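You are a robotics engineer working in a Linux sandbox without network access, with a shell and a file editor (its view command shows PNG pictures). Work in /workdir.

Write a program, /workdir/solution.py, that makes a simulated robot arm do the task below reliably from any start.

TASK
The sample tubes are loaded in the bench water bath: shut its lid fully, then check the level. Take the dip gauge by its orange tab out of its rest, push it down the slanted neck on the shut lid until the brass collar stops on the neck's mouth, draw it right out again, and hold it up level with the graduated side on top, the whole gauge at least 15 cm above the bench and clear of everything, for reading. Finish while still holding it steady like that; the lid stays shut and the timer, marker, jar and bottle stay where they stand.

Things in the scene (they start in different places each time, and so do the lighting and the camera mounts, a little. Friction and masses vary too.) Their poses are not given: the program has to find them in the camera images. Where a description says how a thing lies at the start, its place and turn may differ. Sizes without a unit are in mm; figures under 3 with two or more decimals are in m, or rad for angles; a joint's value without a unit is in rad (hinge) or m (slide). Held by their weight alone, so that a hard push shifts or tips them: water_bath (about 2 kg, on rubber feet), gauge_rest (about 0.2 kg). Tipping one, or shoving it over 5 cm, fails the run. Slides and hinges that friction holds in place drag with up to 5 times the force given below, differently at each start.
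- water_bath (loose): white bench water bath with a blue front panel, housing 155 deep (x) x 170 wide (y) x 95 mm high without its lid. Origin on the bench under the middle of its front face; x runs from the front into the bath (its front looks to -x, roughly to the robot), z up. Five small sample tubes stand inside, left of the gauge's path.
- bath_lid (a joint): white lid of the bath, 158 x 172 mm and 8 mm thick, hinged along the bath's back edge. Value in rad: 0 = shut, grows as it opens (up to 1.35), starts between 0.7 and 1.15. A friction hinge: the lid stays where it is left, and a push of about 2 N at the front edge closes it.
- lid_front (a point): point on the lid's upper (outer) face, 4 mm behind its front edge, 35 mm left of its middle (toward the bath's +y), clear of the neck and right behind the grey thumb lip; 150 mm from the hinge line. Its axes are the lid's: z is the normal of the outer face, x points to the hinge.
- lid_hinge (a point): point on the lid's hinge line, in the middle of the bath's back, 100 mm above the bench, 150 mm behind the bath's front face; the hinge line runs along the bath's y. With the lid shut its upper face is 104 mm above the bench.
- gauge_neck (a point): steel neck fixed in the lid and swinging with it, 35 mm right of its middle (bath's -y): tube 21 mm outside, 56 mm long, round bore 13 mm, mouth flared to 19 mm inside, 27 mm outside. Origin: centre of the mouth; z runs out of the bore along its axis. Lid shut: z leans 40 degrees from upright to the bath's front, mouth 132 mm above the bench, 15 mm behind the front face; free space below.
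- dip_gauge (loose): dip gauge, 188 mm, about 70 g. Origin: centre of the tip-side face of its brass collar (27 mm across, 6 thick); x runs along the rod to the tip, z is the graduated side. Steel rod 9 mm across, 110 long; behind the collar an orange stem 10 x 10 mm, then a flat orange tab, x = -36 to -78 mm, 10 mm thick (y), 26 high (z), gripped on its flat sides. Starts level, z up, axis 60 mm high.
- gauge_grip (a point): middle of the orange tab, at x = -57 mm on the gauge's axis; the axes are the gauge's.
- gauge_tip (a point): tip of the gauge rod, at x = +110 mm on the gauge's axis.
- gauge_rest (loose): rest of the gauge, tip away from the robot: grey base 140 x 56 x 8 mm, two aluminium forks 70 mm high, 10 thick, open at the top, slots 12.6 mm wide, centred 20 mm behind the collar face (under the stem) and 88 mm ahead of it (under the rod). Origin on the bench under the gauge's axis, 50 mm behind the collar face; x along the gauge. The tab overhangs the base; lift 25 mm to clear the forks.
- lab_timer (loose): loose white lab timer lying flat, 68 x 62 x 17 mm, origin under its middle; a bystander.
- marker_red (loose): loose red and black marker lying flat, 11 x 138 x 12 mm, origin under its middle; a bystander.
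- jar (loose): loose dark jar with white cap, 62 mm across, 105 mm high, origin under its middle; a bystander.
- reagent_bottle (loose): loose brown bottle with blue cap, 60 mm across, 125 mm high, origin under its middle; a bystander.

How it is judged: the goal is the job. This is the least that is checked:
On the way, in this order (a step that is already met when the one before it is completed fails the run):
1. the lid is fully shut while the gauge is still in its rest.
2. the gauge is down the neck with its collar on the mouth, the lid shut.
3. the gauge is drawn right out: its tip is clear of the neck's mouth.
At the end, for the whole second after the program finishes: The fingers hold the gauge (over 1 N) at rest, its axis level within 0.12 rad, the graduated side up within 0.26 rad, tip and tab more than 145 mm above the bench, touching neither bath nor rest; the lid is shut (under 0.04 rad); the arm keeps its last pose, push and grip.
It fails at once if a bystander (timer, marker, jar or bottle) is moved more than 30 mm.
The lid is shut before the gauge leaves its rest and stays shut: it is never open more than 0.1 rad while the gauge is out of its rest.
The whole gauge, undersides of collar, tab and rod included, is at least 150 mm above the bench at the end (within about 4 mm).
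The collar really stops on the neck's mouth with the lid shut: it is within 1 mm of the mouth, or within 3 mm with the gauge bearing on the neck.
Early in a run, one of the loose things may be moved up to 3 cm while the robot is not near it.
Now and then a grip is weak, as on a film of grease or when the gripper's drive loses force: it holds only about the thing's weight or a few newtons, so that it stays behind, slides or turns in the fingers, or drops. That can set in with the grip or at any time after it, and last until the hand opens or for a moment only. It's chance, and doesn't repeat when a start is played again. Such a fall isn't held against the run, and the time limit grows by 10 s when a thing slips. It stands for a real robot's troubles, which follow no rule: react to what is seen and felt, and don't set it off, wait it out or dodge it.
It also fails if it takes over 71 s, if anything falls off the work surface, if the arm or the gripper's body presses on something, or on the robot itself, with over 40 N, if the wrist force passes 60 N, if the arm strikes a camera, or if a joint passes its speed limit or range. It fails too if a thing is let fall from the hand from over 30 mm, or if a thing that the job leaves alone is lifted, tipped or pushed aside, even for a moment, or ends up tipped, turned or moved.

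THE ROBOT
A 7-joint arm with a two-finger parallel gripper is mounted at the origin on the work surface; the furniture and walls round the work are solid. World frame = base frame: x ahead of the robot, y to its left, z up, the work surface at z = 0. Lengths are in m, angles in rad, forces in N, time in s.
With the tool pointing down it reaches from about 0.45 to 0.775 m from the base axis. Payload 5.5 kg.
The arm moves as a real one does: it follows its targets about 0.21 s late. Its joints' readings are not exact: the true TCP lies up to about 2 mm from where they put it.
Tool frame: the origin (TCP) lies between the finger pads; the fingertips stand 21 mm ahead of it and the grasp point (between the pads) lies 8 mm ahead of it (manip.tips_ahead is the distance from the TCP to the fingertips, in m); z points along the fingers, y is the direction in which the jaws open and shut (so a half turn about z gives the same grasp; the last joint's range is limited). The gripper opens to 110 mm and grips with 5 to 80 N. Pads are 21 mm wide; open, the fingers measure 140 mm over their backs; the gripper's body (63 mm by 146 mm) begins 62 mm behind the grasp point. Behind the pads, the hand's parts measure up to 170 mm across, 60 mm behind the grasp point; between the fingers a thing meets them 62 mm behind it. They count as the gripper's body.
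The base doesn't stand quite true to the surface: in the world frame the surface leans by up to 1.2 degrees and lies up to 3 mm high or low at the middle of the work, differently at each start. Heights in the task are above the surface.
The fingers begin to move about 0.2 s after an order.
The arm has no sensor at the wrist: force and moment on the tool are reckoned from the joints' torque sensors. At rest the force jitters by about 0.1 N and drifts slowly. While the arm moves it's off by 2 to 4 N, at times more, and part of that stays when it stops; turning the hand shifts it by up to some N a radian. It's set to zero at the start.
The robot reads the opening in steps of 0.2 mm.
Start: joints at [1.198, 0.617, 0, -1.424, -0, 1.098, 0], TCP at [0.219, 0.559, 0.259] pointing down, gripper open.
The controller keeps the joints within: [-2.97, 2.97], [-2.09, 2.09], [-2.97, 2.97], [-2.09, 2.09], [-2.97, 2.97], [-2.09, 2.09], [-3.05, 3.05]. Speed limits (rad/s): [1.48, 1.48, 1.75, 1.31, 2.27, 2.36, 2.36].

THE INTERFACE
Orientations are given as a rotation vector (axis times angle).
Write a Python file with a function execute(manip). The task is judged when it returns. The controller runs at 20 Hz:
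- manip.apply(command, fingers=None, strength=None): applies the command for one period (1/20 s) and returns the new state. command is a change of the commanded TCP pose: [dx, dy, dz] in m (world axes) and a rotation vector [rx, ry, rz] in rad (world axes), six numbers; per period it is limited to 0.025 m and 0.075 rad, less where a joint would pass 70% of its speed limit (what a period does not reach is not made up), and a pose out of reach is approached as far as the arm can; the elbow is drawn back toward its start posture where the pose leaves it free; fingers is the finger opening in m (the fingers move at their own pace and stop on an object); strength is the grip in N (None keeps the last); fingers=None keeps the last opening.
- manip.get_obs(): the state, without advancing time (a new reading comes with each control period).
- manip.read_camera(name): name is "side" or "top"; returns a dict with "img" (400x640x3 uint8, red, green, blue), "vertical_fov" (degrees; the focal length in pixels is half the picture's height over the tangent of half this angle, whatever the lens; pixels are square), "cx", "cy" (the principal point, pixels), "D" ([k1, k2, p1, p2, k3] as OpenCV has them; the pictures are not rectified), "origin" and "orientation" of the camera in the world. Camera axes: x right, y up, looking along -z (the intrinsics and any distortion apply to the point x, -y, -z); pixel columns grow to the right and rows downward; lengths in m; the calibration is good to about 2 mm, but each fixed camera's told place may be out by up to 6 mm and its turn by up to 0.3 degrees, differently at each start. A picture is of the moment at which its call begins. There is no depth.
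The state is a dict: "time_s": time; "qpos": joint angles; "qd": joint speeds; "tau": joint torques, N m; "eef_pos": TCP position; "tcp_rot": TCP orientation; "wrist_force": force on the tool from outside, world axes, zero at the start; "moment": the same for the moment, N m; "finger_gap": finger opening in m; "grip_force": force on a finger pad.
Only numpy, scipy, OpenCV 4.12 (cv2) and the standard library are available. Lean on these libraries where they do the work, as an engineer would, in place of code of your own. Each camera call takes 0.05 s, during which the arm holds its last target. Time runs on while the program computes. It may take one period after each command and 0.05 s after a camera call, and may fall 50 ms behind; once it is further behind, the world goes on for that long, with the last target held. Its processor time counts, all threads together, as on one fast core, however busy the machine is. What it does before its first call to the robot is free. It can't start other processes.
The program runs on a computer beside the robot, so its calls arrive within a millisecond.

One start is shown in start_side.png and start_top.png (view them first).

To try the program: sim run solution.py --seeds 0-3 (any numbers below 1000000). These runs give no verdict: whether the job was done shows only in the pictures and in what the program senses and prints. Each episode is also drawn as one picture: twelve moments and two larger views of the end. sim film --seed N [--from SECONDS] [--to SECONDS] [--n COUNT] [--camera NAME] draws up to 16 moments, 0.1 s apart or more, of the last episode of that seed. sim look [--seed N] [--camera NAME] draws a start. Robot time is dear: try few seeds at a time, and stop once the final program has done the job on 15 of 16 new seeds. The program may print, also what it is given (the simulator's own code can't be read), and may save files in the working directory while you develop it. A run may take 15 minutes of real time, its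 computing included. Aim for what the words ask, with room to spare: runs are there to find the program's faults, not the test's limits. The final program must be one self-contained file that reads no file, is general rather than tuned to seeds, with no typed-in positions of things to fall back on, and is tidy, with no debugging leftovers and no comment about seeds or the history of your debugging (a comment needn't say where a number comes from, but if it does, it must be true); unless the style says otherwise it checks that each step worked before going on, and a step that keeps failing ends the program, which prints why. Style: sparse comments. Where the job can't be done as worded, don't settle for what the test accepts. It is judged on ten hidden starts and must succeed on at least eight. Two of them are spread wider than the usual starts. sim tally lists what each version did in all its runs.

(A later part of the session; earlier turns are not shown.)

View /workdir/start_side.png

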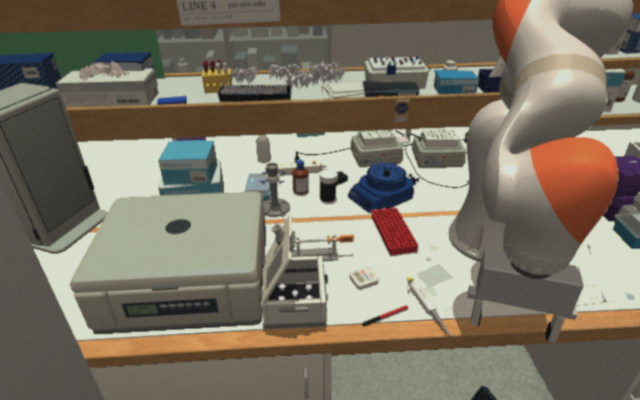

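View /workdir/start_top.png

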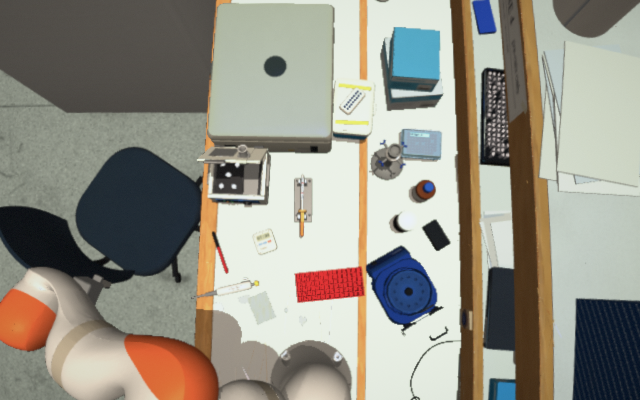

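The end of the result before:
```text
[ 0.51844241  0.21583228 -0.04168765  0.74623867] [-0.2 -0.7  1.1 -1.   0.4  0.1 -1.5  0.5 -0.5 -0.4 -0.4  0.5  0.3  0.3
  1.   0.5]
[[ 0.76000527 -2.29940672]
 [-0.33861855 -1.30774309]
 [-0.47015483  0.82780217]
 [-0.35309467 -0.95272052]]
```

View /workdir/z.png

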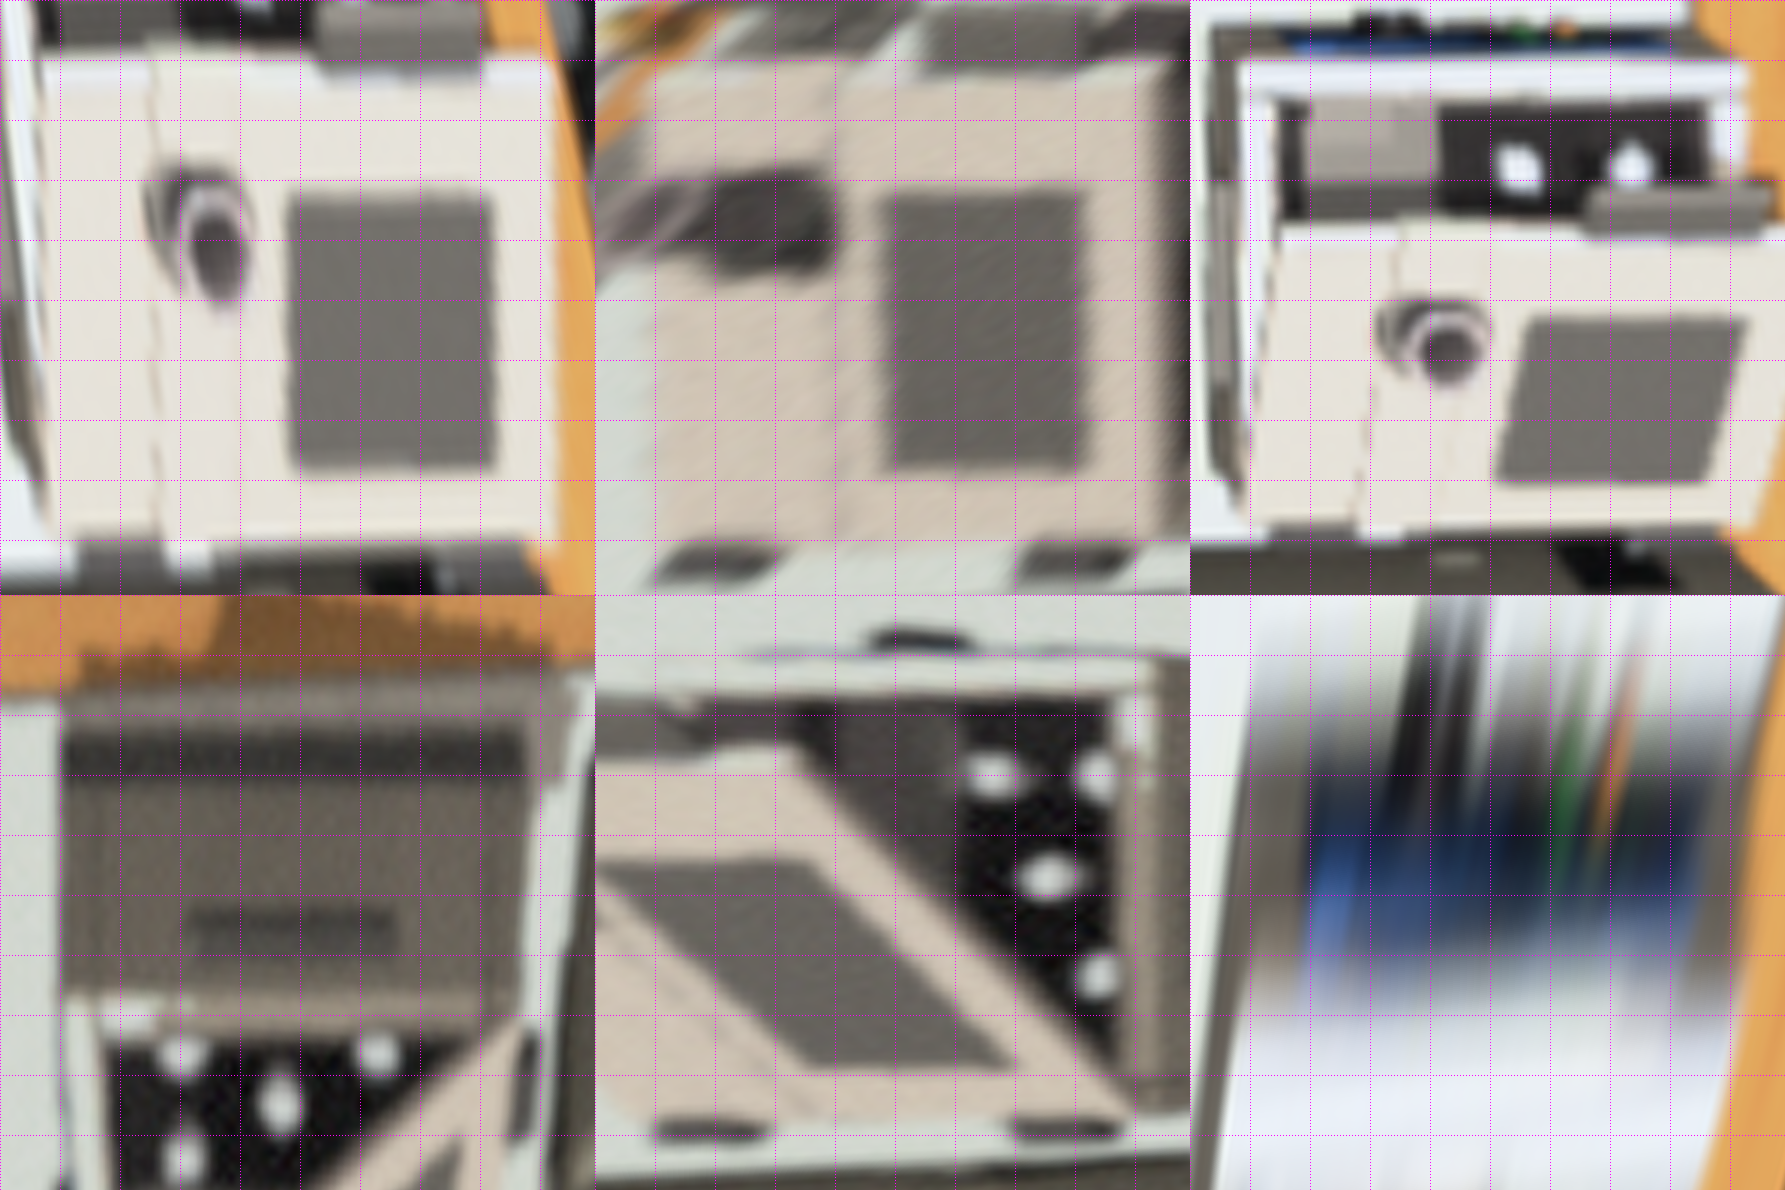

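```bash
cd /workdir; cat > vis.py <<'E'
from collections import namedtuple

import cv2
import numpy as np
from scipy.ndimage import gaussian_filter1d, map_coordinates
from scipy.optimize import least_squares
from scipy.spatial.transform import Rotation

cv2.setNumThreads(1)
MM = 1e-3
X, Y, Z = np.eye(3)


def turn(v):
    return cv2.Rodrigues(np.asarray(v, float))[0]


def pose(p=(0, 0, 0), R=np.eye(3)):
    T = np.eye(4)
    T[:3, :3], T[:3, 3] = R, p
    return T


def place(T, pts):
    return np.asarray(pts) @ T[:3, :3].T + T[:3, 3]


def unit(v):
    return v / np.linalg.norm(v, axis=-1, keepdims=True)


class Shot:
    """One camera picture with its told calibration."""

    def __init__(self, name, data):
        self.name = name
        self.rgb = data["img"].astype(np.float32)
        f = self.rgb.shape[0] / 2 / np.tan(np.radians(data["vertical_fov"]) / 2)
        self.K = np.array([[f, 0, data["cx"]], [0, f, data["cy"]], [0, 0, 1]])
        self.D = np.asarray(data["D"], float)
        self.origin = np.asarray(data["origin"], float)
        self.R = turn(data["orientation"]) @ np.diag([1, -1, -1])
        r, g, b = cv2.split(self.rgb)
        grey = (r + g + b) / 3
        white = np.percentile(grey[100:300, 200:440], 85)
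        self.layers = {"grey": grey / white, "orange": (r - b) / white, "blue": (b - r) / white}

    def project(self, pts, error):
        pts = np.asarray(pts, float)
        local = (pts.reshape(-1, 3) - self.origin - error[:3]) @ turn(error[3:]) .T.T @ self.R
        n = local[:, :2] / local[:, 2:]
        r2 = (n ** 2).sum(1, keepdims=True)
        uv = n * (1 + self.D[0] * r2) * self.K[0, 0] + self.K[:2, 2]
        return uv.reshape(pts.shape[:-1] + (2,))

    def sample(self, layer, uv):
        return map_coordinates(self.layers[layer], [uv[..., 1], uv[..., 0]], order=1, mode="nearest")


# A straight edge from a to b (mm); the layer is higher on the side 'up' if signed.
Edge = namedtuple("Edge", "frame a b up signed layer", defaults=(True, "grey"))


def outline(frame, x0, x1, y0, y1, z, sign, signed=True, trim=4):
    return [Edge(frame, (x0, y0 + trim, z), (x0, y1 - trim, z), -sign * X, signed),
            Edge(frame, (x1, y0 + trim, z), (x1, y1 - trim, z), sign * X, signed),
            Edge(frame, (x0 + trim, y0, z), (x1 - trim, y0, z), -sign * Y, signed),
            Edge(frame, (x0 + trim, y1, z), (x1 - trim, y1, z), sign * Y, signed)]


WINDOW = [-115, -24, -3.5, 65]
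WALL = 13


def bath_edges(camera, shut):
    edges = outline("lid", *WINDOW, 4.3, 1)
    if camera == "top":
        if not shut:
            edges += [Edge("bath", (0, -80, 95), (0, 80, 95), X),
                      Edge("bath", (WALL, -68, 95), (WALL, 68, 95), -X),
                      Edge("bath", (17, 85 - WALL, 95), (37, 85 - WALL, 95), Y),
                      Edge("bath", (17, WALL - 85, 95), (37, WALL - 85, 95), -Y)]
    else:
        edges += [Edge("bath", (6, 85, 20), (149, 85, 20), Z),
                  Edge("bath", (0, 85, 22), (0, 85, 88), -X),
                  Edge("bath", (155, 85, 22), (155, 85, 88), X)]
        if not shut:
            edges += [Edge("bath", (20, 85 - WALL, 95), (115, 85 - WALL, 95), Y),
                      Edge("bath", (WALL, -60, 95), (WALL, 65, 95), -X)]
    return edges


def rest_edges(camera):
    if camera == "top":
        return [Edge("rest", (-74, 5, 5), (-40, 5, 5), -Y, True, "orange"),
                Edge("rest", (-74, -5, 5), (-40, -5, 5), Y, True, "orange"),
                Edge("rest", (-78, -2, 0), (-78, 2, 0), X, True, "orange"),
                Edge("rest", (0, -9, 0), (0, 9, 0), -X, True, "orange"),
                Edge("rest", (-30, 28, -56), (98, 28, -56), Y),
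                Edge("rest", (-30, -28, -56), (98, -28, -56), -Y)]
    return []


class World:
    """Gaussian estimate of the camera errors, the bench plane and the things' poses."""

    PRIOR = {"side": [.003] * 3 + [.0025] * 3, "top": [.003] * 3 + [.0025] * 3,
             "bench": [.002, .01, .01], "bath": [.02, .02, .2], "lid": [.2],
             "rest": [.02, .02, .2], "held": [.003, .0003, .003, .01]}

    def __init__(self):
        ends = np.cumsum([len(s) for s in self.PRIOR.values()])
        self.at = {k: slice(e - len(s), e) for (k, s), e in zip(self.PRIOR.items(), ends)}
        self.x = np.zeros(ends[-1])
        self.cov = np.diag(np.concatenate(list(self.PRIOR.values())) ** 2)
        self.tcp = np.eye(4)

    def __getitem__(self, key):
        return self.x[self.at[key]]

    def reset(self, key, value, sigma=None):
        s = self.at[key]
        self.x[s] = value
        self.cov[s, :] = self.cov[:, s] = 0
        self.cov[s, s] = np.diag(np.square(self.PRIOR[key] if sigma is None else sigma))

    def frame(self, name, x=None):
        x = self.x if x is None else x
        if name == "hand":
            return self.tcp
        v = x[self.at[name]]
        if name == "bench":
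            middle = np.array([0.55, 0.1, 0])
            return pose(middle + v[0] * Z, turn([v[1], v[2], 0])) @ pose(-middle)
        if name == "lid":
            return self.frame("bath", x) @ pose([0.15, 0, 0.1], turn(v[0] * Y))
        if name == "held":
            return self.tcp @ pose(v[:3], turn(v[3] * Y))
        return self.frame("bench", x) @ pose([v[0], v[1], 0.06 * (name == "rest")], turn(v[2] * Z))

    def pixels(self, shot, frame, pts, x=None):
        x = self.x if x is None else x
        return shot.project(place(self.frame(frame, x), pts), x[self.at[shot.name]])

    def update(self, residual, keep=True):
        """Fold in a measurement given as a function from the state to whitened residuals."""
        root = np.linalg.cholesky(self.cov)

        def cost(u):
            r = residual(self.x0 + root @ u)
            return np.r_[u, r / (1 + (r / 2) ** 2) ** .25]
        fit = least_squares(cost, np.linalg.solve(root, self.x - self.x0), method="lm", max_nfev=120, xtol=1e-3, ftol=1e-3, x_scale=1.0)
        self.x = self.x0 + root @ fit.x
        if keep:
            self.cov = root @ np.linalg.inv(fit.jac.T @ fit.jac) @ root.T

    def measure(self, shot, edge, reach):
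        """Edge positions found along the normals: model points, pixels, normals, pieces tried."""
        a, b = np.array(edge.a) * MM, np.array(edge.b) * MM
        ua, ub, uu = self.pixels(shot, edge.frame, [a, b, a + MM * edge.up])
        length = np.linalg.norm(ub - ua)
        n = int(np.clip(round(length / 9), 1, 4))
        along = unit(ub - ua)
        normal = np.array([-along[1], along[0]])
        normal *= np.sign(normal @ (uu - ua))
        pts = a + (b - a) * ((np.arange(n * 7) + .5) / (n * 7)).reshape(n, 7, 1)
        uv = self.pixels(shot, edge.frame, pts)
        steps = np.arange(-reach - 2, reach + 2.01, .25)
        profile = shot.sample(edge.layer, uv[:, :, None] + steps[:, None] * normal).mean(1)
        slope = gaussian_filter1d(profile, 2, axis=1, order=1, mode="nearest") * 4
        slope = slope if edge.signed else abs(slope)
        found = []
        for p, u, s in zip(pts[:, 3], uv[:, 3], slope):
            peak = (s[1:-1] > s[:-2]) & (s[1:-1] >= s[2:]) & (abs(steps[1:-1]) <= reach) & (s[1:-1] > .025)
            if peak.any():
                i = 1 + np.argmax(peak * np.sqrt(abs(s[1:-1])) * np.exp(-.5 * (steps[1:-1] / reach) ** 2))
                shift = steps[i] + .125 * (s[i - 1] - s[i + 1]) / (s[i - 1] - 2 * s[i] + s[i + 1])
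                found.append((*p, *(u + shift * normal), *normal))
        return found, n

    def fit(self, shots, edges_of, reaches=(4, 2.5, 1.5)):
        """Fit the state to the model's edges; returns the share of edges matched per camera."""
        self.x0 = self.x.copy()
        for i, reach in enumerate(reaches):
            groups, tried = {}, {s.name: 0 for s in shots}
            for shot in shots:
                for edge in edges_of(shot):
                    found, n = self.measure(shot, edge, reach)
                    tried[shot.name] += n
                    if found:
                        groups.setdefault((shot, edge.frame), []).extend(found)
            groups = {k: np.array(g) for k, g in groups.items()}

            def misses(x):
                return [((self.pixels(s, f, g[:, :3], x) - g[:, 3:5]) * g[:, 5:]).sum(1)
                        for (s, f), g in groups.items()]
            self.update(lambda x: np.concatenate([[0]] + misses(x)) / .35, keep=i == len(reaches) - 1)
        share = dict.fromkeys(tried, 0)
        for (shot, _), r in zip(groups, misses(self.x)):
            share[shot.name] += (abs(r) < .7).sum() / tried[shot.name]
        self.last = groups, misses(self.x)
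        return share

    def scan(self, shot, edges, yaws, height=0):
        """Best (x, y, yaw) on the bench for the signed edges of a thing."""
        step, pad = .003, 60
        xs, ys = np.arange(.3, .72, step), np.arange(-.24, .38, step)
        grid = np.stack(np.meshgrid(xs[0] + step * np.arange(-pad, len(xs) + pad),
                                    ys[0] + step * np.arange(-pad, len(ys) + pad), indexing="ij"), -1)
        slopes = {}
        for layer, z in {(e.layer, e.a[2]) for e in edges}:
            uv = self.pixels(shot, "bench", np.dstack([grid, grid[..., 0] * 0 + z * MM + height])).astype(np.float32)
            flat = cv2.GaussianBlur(cv2.remap(shot.layers[layer], uv, None, cv2.INTER_LINEAR), (0, 0), .8)
            slopes[layer, z] = np.gradient(flat)
        best = (-np.inf,)
        for yaw in yaws:
            R, total = turn(yaw * Z), 0
            for e in edges:
                gx, gy = slopes[e.layer, e.a[2]]
                up = R @ e.up
                slope = gx * float(up[0]) + gy * float(up[1])
                cells = pad + np.rint(np.linspace(e.a, e.b, 6) @ R.T * MM / step).astype(int)
                mean = sum(np.minimum(slope[i:i + len(xs), j:j + len(ys)], .15) for i, j, _ in cells) / 6
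                total = total + np.tanh(mean / .08)
            i, j = np.unravel_index(total.argmax(), total.shape)
            best = max(best, (total[i, j] / len(edges), xs[i], ys[j], yaw))
        return best[0], np.array(best[1:])

    def contrast(self, shot, edges):
        score = 0
        for e in edges:
            pts = np.linspace(e.a, e.b, 8) * MM
            uv = self.pixels(shot, e.frame, [pts + .004 * e.up, pts - .004 * e.up])
            high, low = shot.sample(e.layer, uv)
            score += np.tanh((high - low) / .2).mean()
        return score / len(edges)
E
cat > dbg.py <<'E'
from vis import *
import pickle,glob,time
def draw(w,shot,edges,size=100,k=5,centre=None):
    pts=[w.pixels(shot,e.frame,np.array([e.a,e.b])*MM) for e in edges]
    c=(np.mean(np.concatenate(pts),0) if centre is None else centre).astype(int)-size//2
    c=np.clip(c,0,[640-size,400-size])
    im=cv2.resize(shot.rgb[c[1]:c[1]+size,c[0]:c[0]+size].clip(0,255).astype('uint8'),None,fx=k,fy=k,interpolation=cv2.INTER_CUBIC)
    for p in pts:
        q=(((p-c+.5)*k-.5)*16).astype(int); cv2.line(im,tuple(map(int,q[0])),tuple(map(int,q[1])),(0,255,0),1,cv2.LINE_AA,4)
    return im
def sheet(ims,n=4,f='z.png'):
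    ims=list(ims)
    while len(ims)%n: ims.append(ims[0]*0)
    cv2.imwrite(f,cv2.vconcat([cv2.hconcat(ims[i:i+n]) for i in range(0,len(ims),n)])[...,::-1])
E
cat > t1.py <<'E'
from dbg import *
np.set_printoptions(precision=4,suppress=True,linewidth=200)
A=[];G=[]
for f in sorted(glob.glob('d/cap*')):
    o,fr=pickle.load(open(f,'rb')); t=time.process_time()
    S,T=[Shot(n,fr[0][n]) for n in('side','top')]; w=World()
    e=[x for x in bath_edges('top',0) if x.frame=='bath']+[Edge('bath',(-5,-55,95),(-5,55,95),-X,True,'blue')._replace(a=(-1,-55,95),b=(-1,55,95))]
    s,p=w.scan(T,e,np.arange(-.6,.61,.04)); w.reset('bath',p)
    sc=[]
    for a in np.arange(0,1.36,.03):
        w.reset('lid',a); sc.append((w.contrast(T,outline('lid',*WINDOW,4,1)),a))
    w.reset('lid',max(sc)[1]); t1=time.process_time()
    q=w.fit([S,T],lambda s:bath_edges(s.name,0),(5,3,1.5)); t2=time.process_time()
    print(round(s,2),p,np.array(max(sc)),w['bath'],w['lid'],q,w['bench'],t1-t,t2-t1)
    A+=[draw(w,s,bath_edges(s.name,0)) for s in(T,S)]
    s,p=w.scan(T,rest_edges('top'),np.arange(-.9,.91,.04),.06); w.reset('rest',p)
    q=w.fit([T],lambda s:rest_edges(s.name),(2.5,1.5));print('   ',s,p,w['rest'],q,time.process_time()-t2)
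    G+=[draw(w,s,rest_edges('top'),80,6) for s in(T,S)]
sheet(A);sheet(G,f='z2.png')
E
OMP_NUM_THREADS=1 python3 t1.py
```

View /workdir/z.png

View /workdir/z2.png

```text
0.89 [ 0.468 -0.06   0.04 ] [0.6457 0.93  ] [ 0.4672 -0.0632  0.0209] [0.9474] {'side': np.float64(0.8260869565217391), 'top': np.float64(1.0)} [ 0.0003 -0.0129 -0.0103] 0.315007311 0.4756842940000001
    0.8860299 [ 0.492  0.177 -0.06 ] [ 0.4897  0.1772 -0.065 ] {'top': np.float64(1.0)} 0.4153492430000001
0.89 [ 0.528 -0.015 -0.08 ] [0.7585 0.96  ] [ 0.5295 -0.0213 -0.0772] [0.9229] {'side': np.float64(0.6956521739130435), 'top': np.float64(1.0)} [-0.0002 -0.0078  0.0082] 0.3063417959999999 0.38766925200000024
    0.9390168 [0.561 0.138 0.42 ] [0.5612 0.1377 0.4179] {'top': np.float64(1.0)} 0.4058843109999999
0.9 [ 0.495  0.156 -0.08 ] [0.8772 0.84  ] [ 0.4894  0.1555 -0.0647] [0.8228] {'side': np.float64(0.8076923076923077), 'top': np.float64(1.0)} [ 0.0008 -0.0022  0.0089] 0.32899325700000004 0.5114436859999998
    0.9045567 [ 0.48  -0.102 -0.02 ] [ 0.4806 -0.1034 -0.0112] {'top': np.float64(1.0)} 0.4713833679999997
0.87 [0.534 0.216 0.04 ] [0.7929 0.81  ] [0.5362 0.2191 0.0552] [0.7755] {'side': np.float64(0.8461538461538463), 'top': np.float64(1.0)} [ 0.0005 -0.0037 -0.0081] 0.2754388619999997 0.386318191
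    0.8662258 [ 0.615 -0.039 -0.22 ] [ 0.6138 -0.0391 -0.2023] {'top': np.float64(1.0)} 0.39510949800000006
0.88 [0.522 0.222 0.16 ] [0.9247 0.81  ] [0.5246 0.221  0.1452] [0.8004] {'side': np.float64(0.7037037037037037), 'top': np.float64(1.0)} [ 0.0002 -0.0156 -0.0001] 0.26883935200000053 0.4166188249999996
    0.9123257 [ 0.531 -0.015  0.38 ] [ 0.5308 -0.0157  0.3918] {'top': np.float64(1.0)} 0.41428484600000015
0.82 [0.531 0.192 0.12 ] [0.7186 1.02  ] [0.5304 0.1933 0.119 ] [1.0193] {'side': np.float64(0.8076923076923077), 'top': np.float64(1.0)} [ 0.0007 -0.0116 -0.0028] 0.2950173190000003 0.4115065920000003
    0.86091655 [0.507 0.048 0.22 ] [0.5063 0.0491 0.2356] {'top': np.float64(1.0)} 0.39294847499999985
0.85 [ 0.519  0.216 -0.04 ] [0.9369 0.75  ] [ 0.5176  0.2144 -0.0443] [0.7405] {'side': np.float64(0.8461538461538463), 'top': np.float64(1.0)} [ 0.0006  0.0001 -0.0001] 0.2611509949999995 0.4219840399999999
    0.86889744 [ 0.528 -0.093 -0.5  ] [ 0.5273 -0.0911 -0.4853] {'top': np.float64(0.9166666666666666)} 0.44567697000000095
0.85 [ 0.516  0.21  -0.12 ] [0.8656 0.96  ] [ 0.5126  0.2091 -0.1252] [0.9849] {'side': np.float64(0.7692307692307693), 'top': np.float64(1.0)} [ 0.0016 -0.0043 -0.0024] 0.3093065949999989 0.3369729020000012
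    0.9347151 [0.537 0.021 0.06 ] [0.5358 0.0217 0.0491] {'top': np.float64(1.0)} 0.43525694299999884
```

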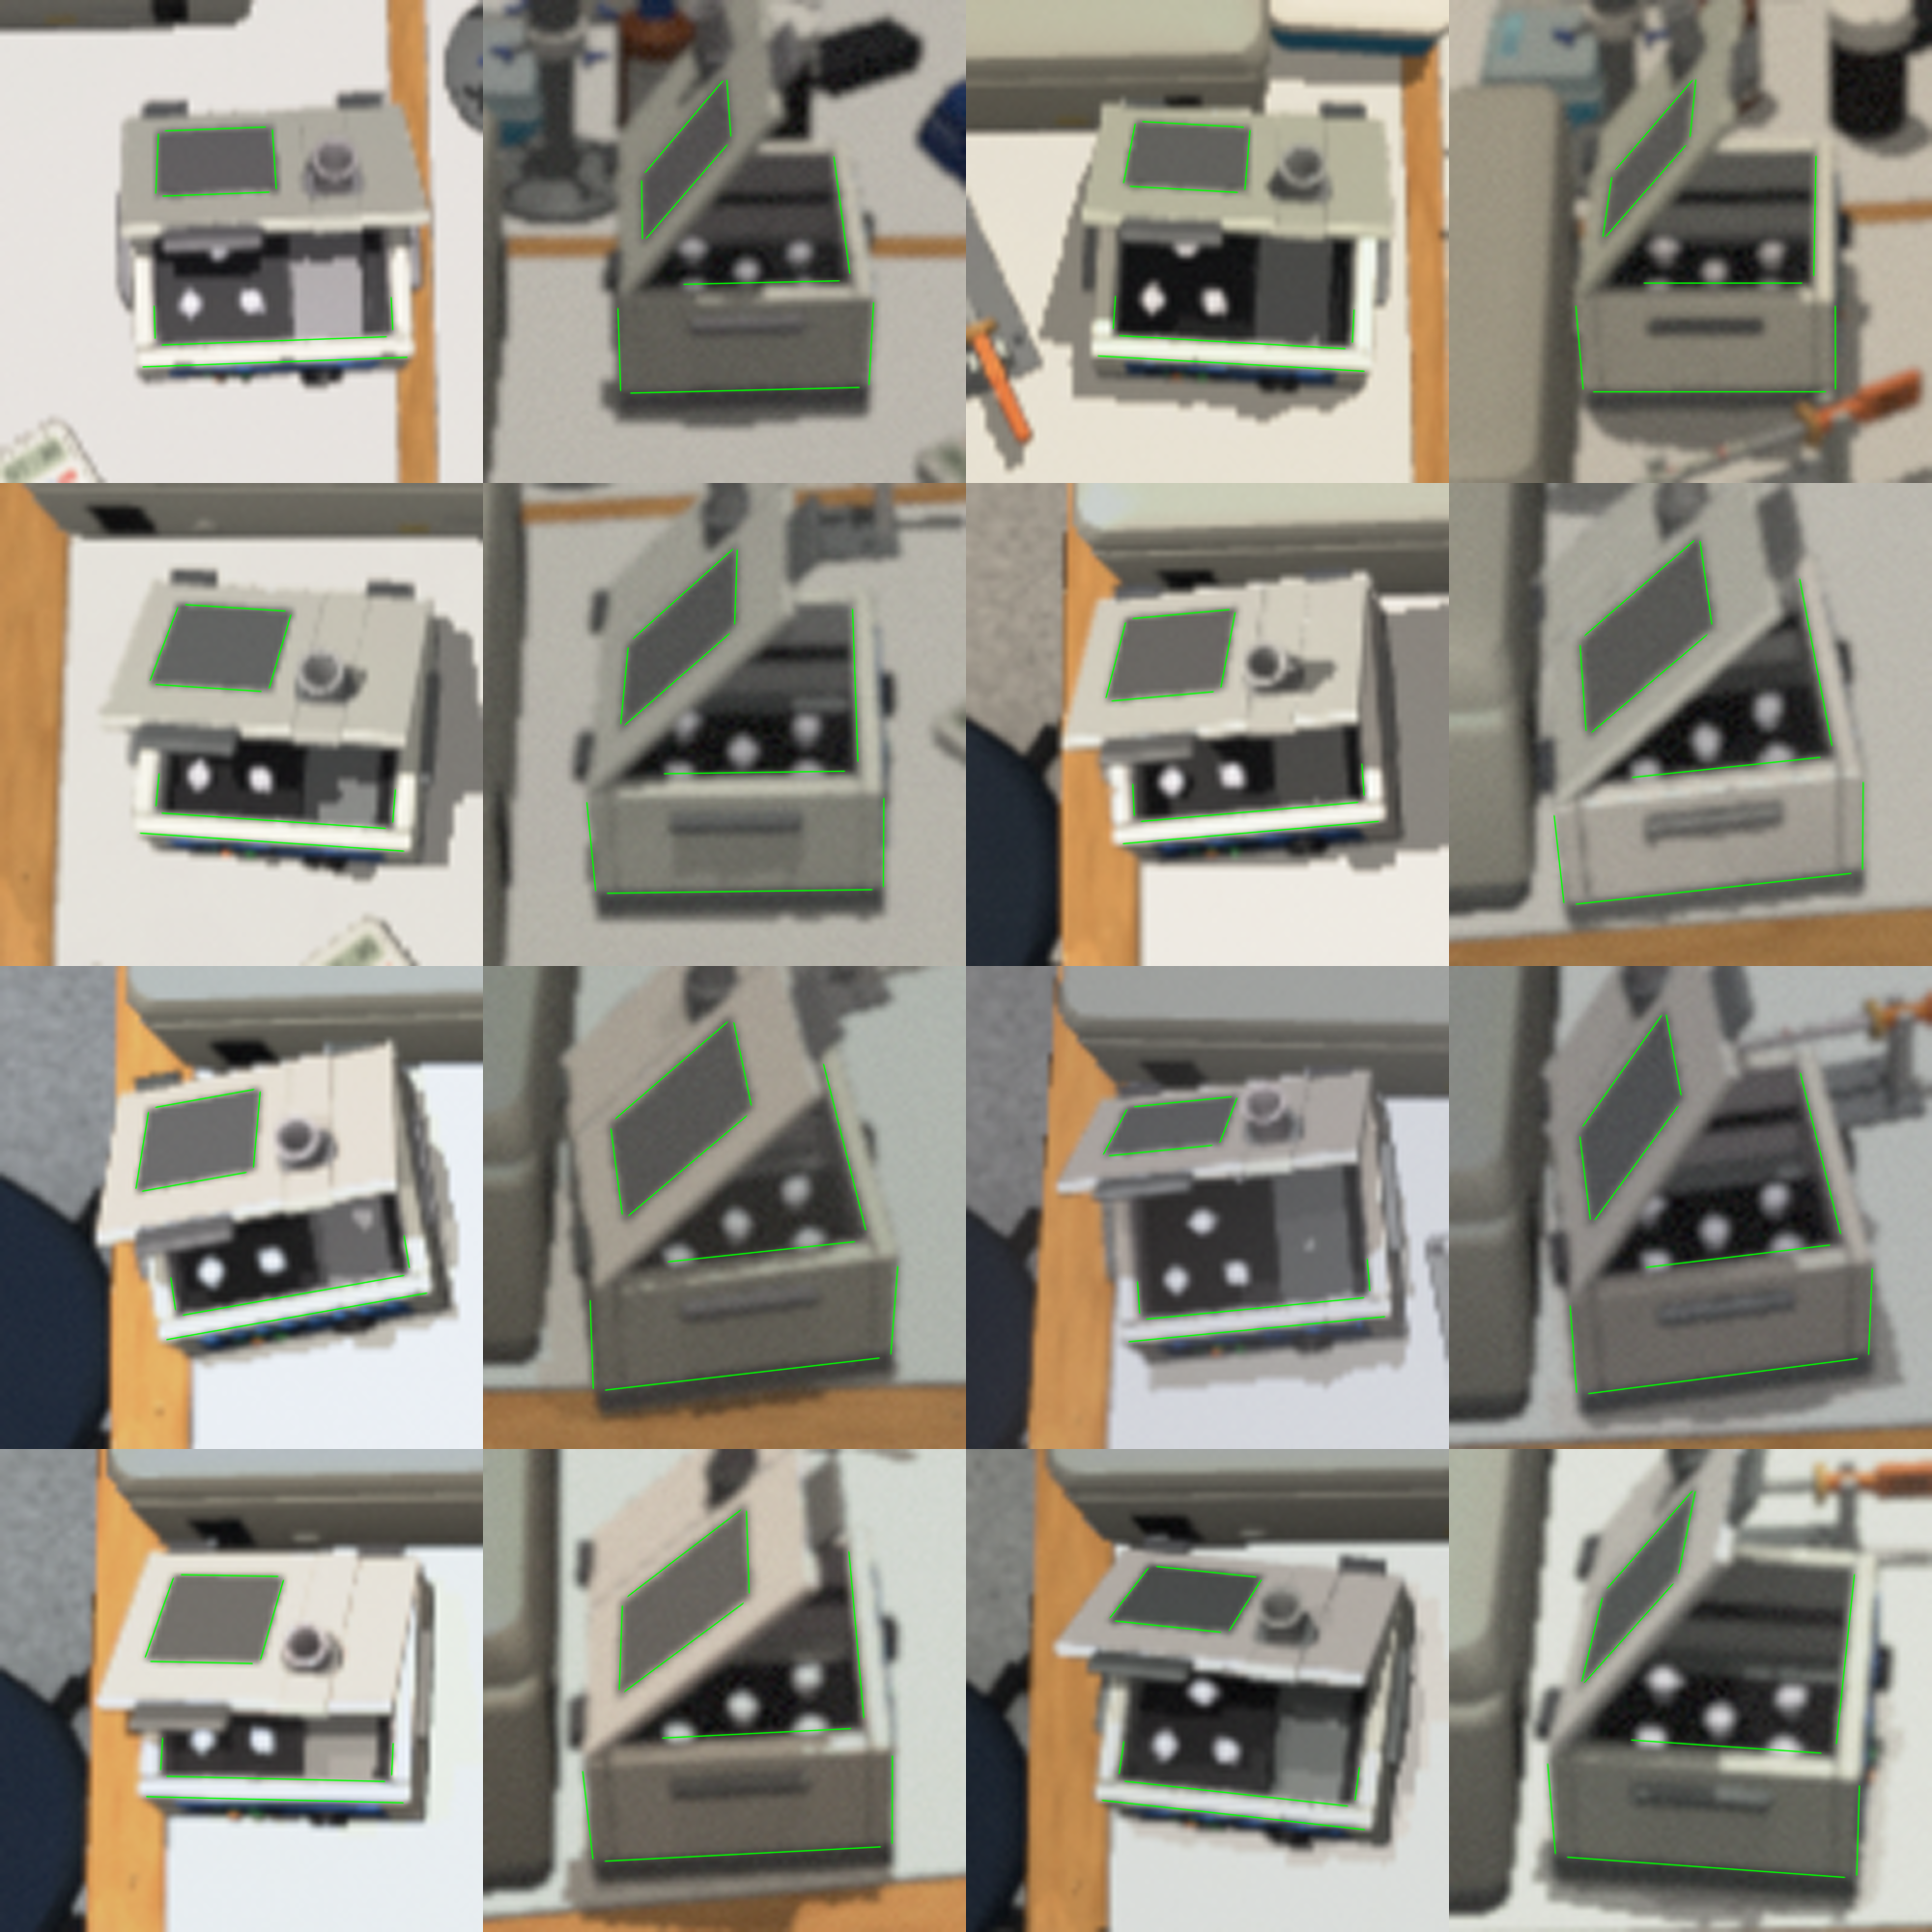

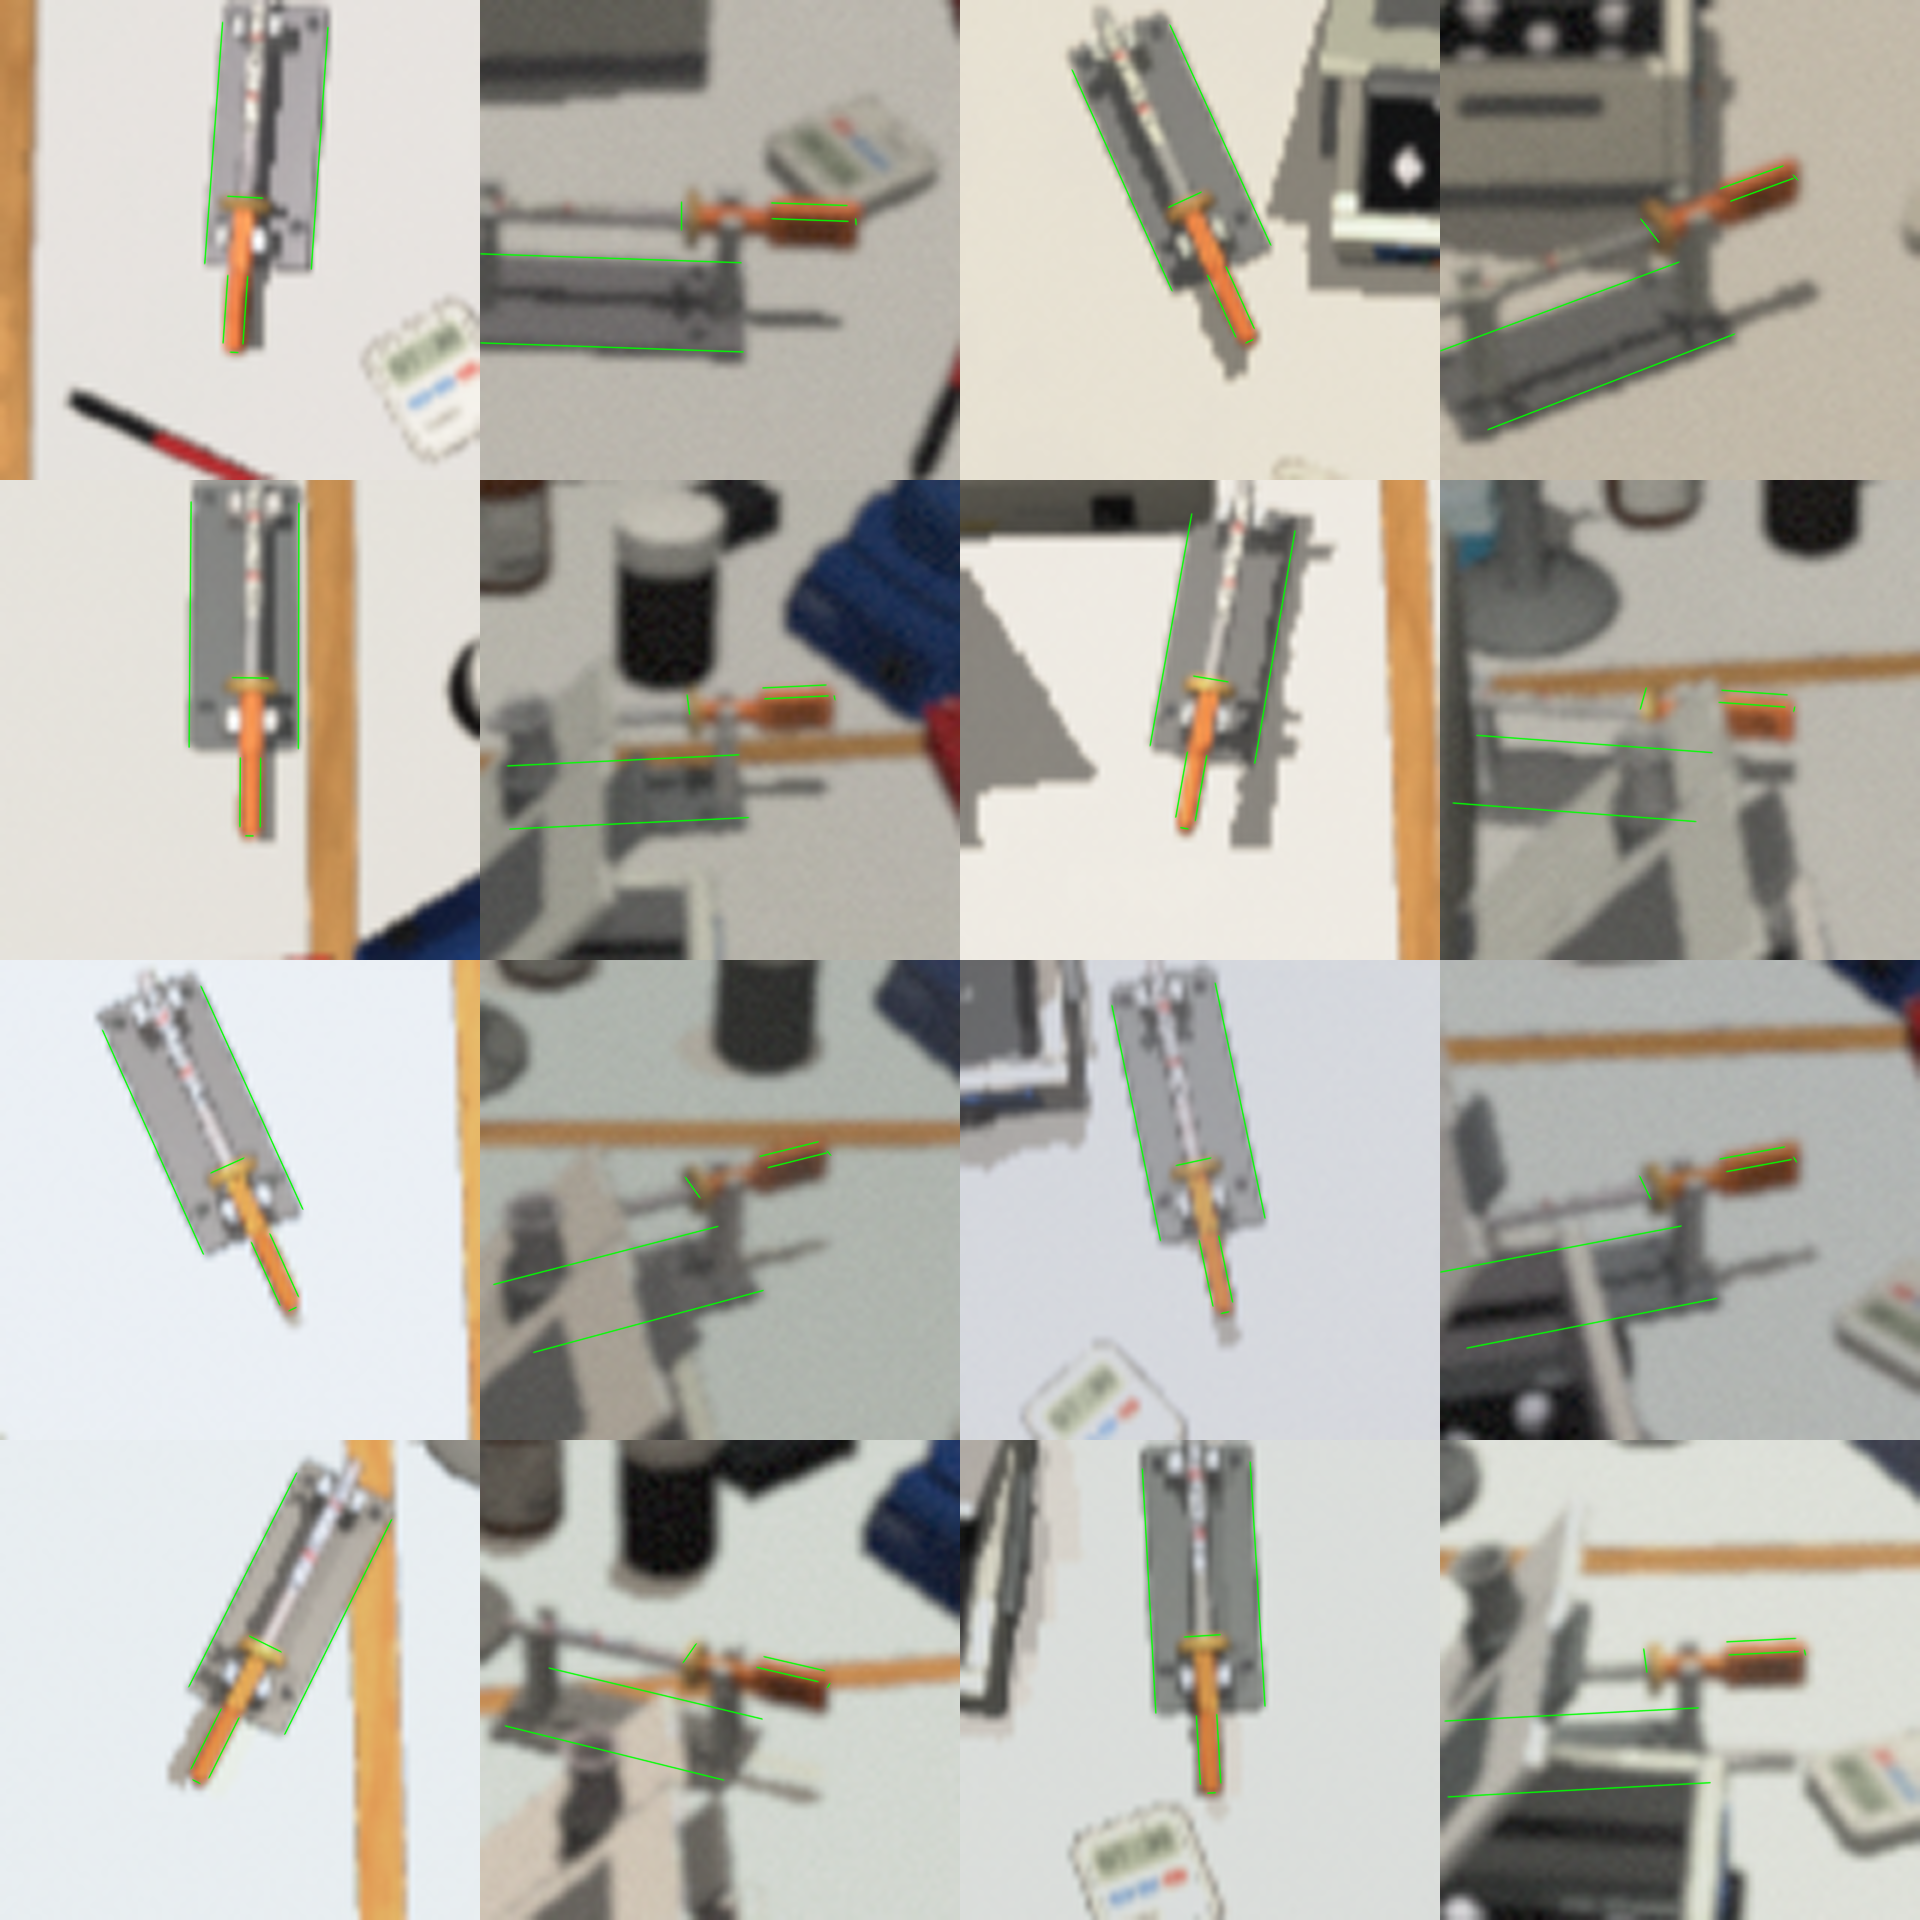

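```bash
cd /workdir; cat > rec.py <<'E'

class Rec:
    def __init__(s,m): s.m=m; s.log=[]; s.tips_ahead=m.tips_ahead
    def get_obs(s): return s.m.get_obs()
    def apply(s,c,fingers=None,strength=None):
        o=s.m.apply(c,fingers=fingers,strength=strength); s.log.append(('a',np.array(c),fingers,o)); return o
    def read_camera(s,n):
        o=s.m.get_obs(); d=s.m.read_camera(n); s.log.append(('c',n,d,o)); return d
_execute=execute
def execute(manip):
    import pickle
    r=Rec(manip)
    try: _execute(r)
    finally:
        for n in('side','top'): r.read_camera(n)
        k=[e for e in r.log if e[0]=='c' and e[1]=='top'][0][2]['origin']
        name='/workdir/d/run_%s_%05d.pkl'%(TAG,int(k[0]*1e5))
        print('log',name,'t',r.get_obs()['time_s'])
        pickle.dump(r.log,open(name,'wb'))
E
cat > ex1.py <<'E'
TAG='ex1'
np.set_printoptions(precision=4,suppress=True,linewidth=200)
def hand(p,yaw,lean): return pose(p,turn(yaw*Z)@turn((np.pi-lean)*Y))
class Arm:
    def __init__(s,m):
        s.m=m; s.obs=m.get_obs(); s.cmd=s.tcp()
    def tcp(s): return pose(s.obs['eef_pos'],turn(s.obs['tcp_rot']))
    def step(s,T,**k):
        s.obs=s.m.apply(np.r_[T[:3,3]-s.cmd[:3,3],Rotation.from_matrix(T[:3,:3]@s.cmd[:3,:3].T).as_rotvec()],**k); s.cmd=T
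    def wait(s,t,**k):
        for _ in range(round(t*20)): s.step(s.cmd,**k)
    def move(s,T,v=.25,w=.7,stop=None,settle=.5):
        A=s.cmd; d=T[:3,3]-A[:3,3]; r=Rotation.from_matrix(T[:3,:3]@A[:3,:3].T).as_rotvec()
        n=int(max(np.linalg.norm(d)/v,np.linalg.norm(r)/w,.2)*20*1.5)
        for i in range(1,n+1):
            u=i/n;u=u*u*(3-2*u); s.step(pose(A[:3,3]+u*d,turn(u*r)@A[:3,:3]))
            if stop and stop(): break
        s.wait(settle)
        print('t %.1f'%s.obs['time_s'],'err',(s.tcp()-s.cmd)[:3,3]*1e3,'F',s.obs['wrist_force'].round(1),'q',s.obs['qpos'].round(2))
    def look(s): return [Shot(n,s.m.read_camera(n)) for n in('side','top')]
def execute(m):
    a=Arm(m); w=World(); S,T=a.look()
    e=[x for x in bath_edges('top',0) if x.frame=='bath']+[Edge('bath',(-1,-55,95),(-1,55,95),-X,True,'blue')]
    def bath():
        s,p=w.scan(T,e,np.arange(-.6,.61,.04)); w.reset('bath',p); sc=[]
        for an in np.arange(0,1.36,.03):
            w.reset('lid',an); sc.append((w.contrast(T,outline('lid',*WINDOW,4,1)),an))
        w.reset('lid',max(sc)[1]); print(w.fit([S,T],lambda s:bath_edges(s.name,0),(5,3,1.5)),w['bath'],w['lid'],m.get_obs()['time_s'])
    bath()
    a.move(hand([.42,.45,.33],.8,.3)); S,T=a.look(); bath()
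    a.move(hand([.6,.25,.33],.4,1.0)); a.look(); a.wait(1.5,fingers=0,strength=40); a.look()
    yaw=w['bath'][2]; an=w['lid'][0]; B=w.frame('bath')
    def tip(t,off=0):
        p=place(B@pose([.15,0,.1],turn(t*Y)),[-.135,.035,.004+off])
        return hand(p+.021*Z+B[:3,0]*.0105*min(1,t/.2),yaw,0)
    top=tip(an,.025); up=top.copy(); up[2,3]=.33
    a.move(up); a.move(top); a.look()
    f0=a.obs['wrist_force'].copy()
    for t in np.linspace(an+.18,.06,60): a.step(tip(t))
    a.wait(.4); a.look()
    a.move(tip(0,-.012),v=.01,stop=lambda:a.obs['wrist_force'][2]-f0[2]>10); print('tip z',a.obs['eef_pos'][2]-.021,tip(0)[2,3]-.021); a.look()
    a.move(tip(0,.1)); a.move(hand([.4,.4,.27],.5,0)); S,T=a.look()
    w.reset('lid',0,[.002]); w.reset('bath',w['bath'].copy()); print(w.fit([S,T],lambda s:bath_edges(s.name,1)),w['bath'])
    s,p=w.scan(T,rest_edges('top'),np.arange(-.9,.91,.04),.06); w.reset('rest',p)
    print(w.fit([T],lambda s:rest_edges(s.name),(2.5,1.5)),w['rest'])
    G=w.frame('rest'); H=pose([-.057,0,0],turn((np.pi-.1)*Y))@pose([0,0,-.008]); g=G@H
    a.wait(.05,fingers=.045); a.move(pose([0,0,.15])@g); a.move(g,v=.15); a.look(); a.wait(1.2,fingers=0,strength=60); print(a.obs); a.look()
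    a.move(pose([0,0,.19])@g,v=.15); a.look()
    N=w.frame('lid')@pose([-.135,-.035,.032],turn(np.radians(50)*Y))
    a.move(N@pose([-.135,0,0])@H); a.look()
    a.move(N@pose([-.118,0,0])@H); a.look()
    f0=a.obs['wrist_force'].copy()
    a.move(N@pose([.01,0,0])@H,v=.02,stop=lambda:np.linalg.norm(a.obs['wrist_force']-f0)>9); a.look()
    print('depth',(np.linalg.inv(N)@a.tcp()@np.linalg.inv(H))[:3,3])
    a.move(N@pose([-.135,0,0])@H,v=.06)
    a.move(hand([.52,.08,.27],0,.1)); a.look()
E
cat vis.py ex1.py rec.py > r.py; sim run r.py --seeds 0,3 || sim run r.py --seeds 0-1
```

```text
seed 0: ran (46.17 s, 0.32 s of it while the program computed)
  peaks (forces smoothed over 0.04 s; joint_speed as a share of its limit): {'wrist_N': 59.63, 'joint_speed': 0.46}
  printed:
    {'side': np.float64(0.8076923076923077), 'top': np.float64(1.0)} [ 0.4894  0.1555 -0.0647] [0.8228] 0.2
    t 2.1 err [-0.1501  0.0781 -0.0575] F [ 1.5  0.7 -0.8] q [ 0.9   0.42 -0.1  -1.57  0.05  0.85 -0.02]
    {'side': np.float64(0.8461538461538463), 'top': np.float64(1.0)} [ 0.4886  0.1555 -0.0665] [0.8185] 2.3083
    t 4.5 err [-0.0918  0.0962 -0.0178] F [ 0.7 -2.2  2.1] q [ 0.35  0.35  0.05 -2.    0.03 -0.21 -0.04]
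    t 9.0 err [ 0.006   0.0146 -0.0131] F [ 2.8 -3.1 -0.5] q [ 0.41  0.58 -0.16 -1.3   0.09  1.27  0.31]
    t 10.0 err [ 0.0021 -0.0071  0.366 ] F [ 2.5 -4.8  0.9] q [ 0.37  0.66 -0.1  -1.4   0.07  1.08  0.33]
    t 15.3 err [0.9955 0.2891 1.6153] F [-4.5 -7.8 58.3] q [ 0.37  0.69 -0.01 -1.69  0.01  0.76  0.41]
    tip z 0.10905015206913267 0.10579014572583047
    t 16.4 err [ 0.0308  0.0024 -0.3612] F [ 2.  -3.4 -0.4] q [ 0.37  0.54 -0.01 -1.65  0.01  0.95  0.42]
    t 18.3 err [ 0.0849 -0.1612 -0.0349] F [ 2.6 -1.8 -0.8] q [ 0.7   0.54  0.12 -1.53 -0.07  1.08  0.34]
    {'side': np.float64(0.8947368421052632), 'top': np.float64(0.8)} [ 0.4907  0.1388 -0.0667]
    {'top': np.float64(1.0)} [ 0.4801 -0.1027 -0.0096]
    t 22.1 err [-0.0107  0.0574  0.0073] F [ 3.1 -2.   0.6] q [-0.07  0.31 -0.21 -2.04  0.12  0.72 -0.34]
    t 24.1 err [-0.0107 -0.035   0.1002] F [ 3.1 -3.4 -1.3] q [-0.18  0.64 -0.08 -2.09  0.21  0.34 -0.43]
    {'time_s': 25.3667, 'qpos': array([-0.1776,  0.6368, -0.0832, -2.0881,  0.207 ,  0.3356, -0.4256]), 'qd': array([ 0.0001, -0.0005, -0.0005, -0.0001,  0.0006,  0.0002, -0.0004]), 'tau': array([  0.2348, -46.778 ,  -0.8188,   9.1363,  -0.038 ,   0.9816,   0.1914]), 'eef_pos': array([ 0.4229, -0.102 ,  0.0712]), 'tcp_rot': array([ 0.0145,  3.0506, -0.0049]), 'wrist_force': array([ 3.157 , -3.1896, -0.6008]), 'moment': array([-0.502 , -0.4172,  0.1417]), 'grip_force': 59.87971007823944, 'finger_gap': 0.009828}
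    t 27.9 err [-0.0215  0.002  -0.1098] F [ 2.  -2.7 -1.1] q [-0.13  0.23 -0.14 -2.    0.07  0.82 -0.3 ]
    t 30.3 err [ 0.021  -0.1047 -0.0455] F [ 2.1 -3.5 -3.6] q [ 0.15  0.64  0.04 -1.53  0.15  1.74  0.22]
    t 31.2 err [-0.0834 -0.0022  0.078 ] F [ 1.5 -3.8 -3.5] q [ 0.13  0.67  0.05 -1.5   0.15  1.73  0.22]
    t 38.7 err [ 0.3302 -0.0138  0.211 ] F [ 8.2 -3.7  3.7] q [ 0.1   0.92  0.07 -1.29  0.11  1.7   0.21]
    depth [-0.014   0.      0.0005]
    t 42.3 err [ 0.0189 -0.0061 -0.0415] F [ 2.1 -3.8 -5.1] q [ 0.11  0.64  0.09 -1.53  0.14  1.73  0.24]
    t 44.7 err [-0.0962  0.0093 -0.0262] F [ 1.8 -2.8 -0.9] q [ 0.14  0.4   0.02 -1.74 -0.03  0.9   0.18]
    log /workdir/d/run_ex1_33885.pkl t 44.8667
seed 3: stopped at 15.61 s: the force at the wrist passed 60 N (15.61 s, 0.08 s of it while the program computed)
  peaks (forces smoothed over 0.04 s; joint_speed as a share of its limit): {'wrist_N': 60.29, 'joint_speed': 0.46}
  printed:
    {'side': np.float64(0.8260869565217391), 'top': np.float64(1.0)} [ 0.4672 -0.0632  0.0209] [0.9474] 0.1833
    t 2.1 err [-0.1547  0.0851 -0.0573] F [ 0.5 -1.6 -2.6] q [ 0.9   0.42 -0.1  -1.57  0.05  0.85 -0.02]
    {'side': np.float64(0.8695652173913043), 'top': np.float64(1.0)} [ 0.488  -0.0715  0.0186] [0.9537] 2.1833
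    t 4.4 err [-0.1147  0.155  -0.0131] F [-1.6 -1.5 -0.2] q [ 0.36  0.35  0.04 -2.    0.02 -0.21 -0.04]
    t 8.8 err [ 0.0098  0.0894 -0.0067] F [-0.2 -0.  -2.4] q [-0.07  0.53  0.02 -1.37 -0.01  1.24 -0.06]
    t 9.8 err [-0.0004 -0.0003  0.3719] F [ 0.2 -1.5 -1. ] q [-0.06  0.61  0.02 -1.46 -0.01  1.07 -0.06]
seed 0 drawn, picture: /workdir/pics/film_10_0.png
seed 3 drawn, picture: /workdir/pics/film_10_3.png
2 run
```

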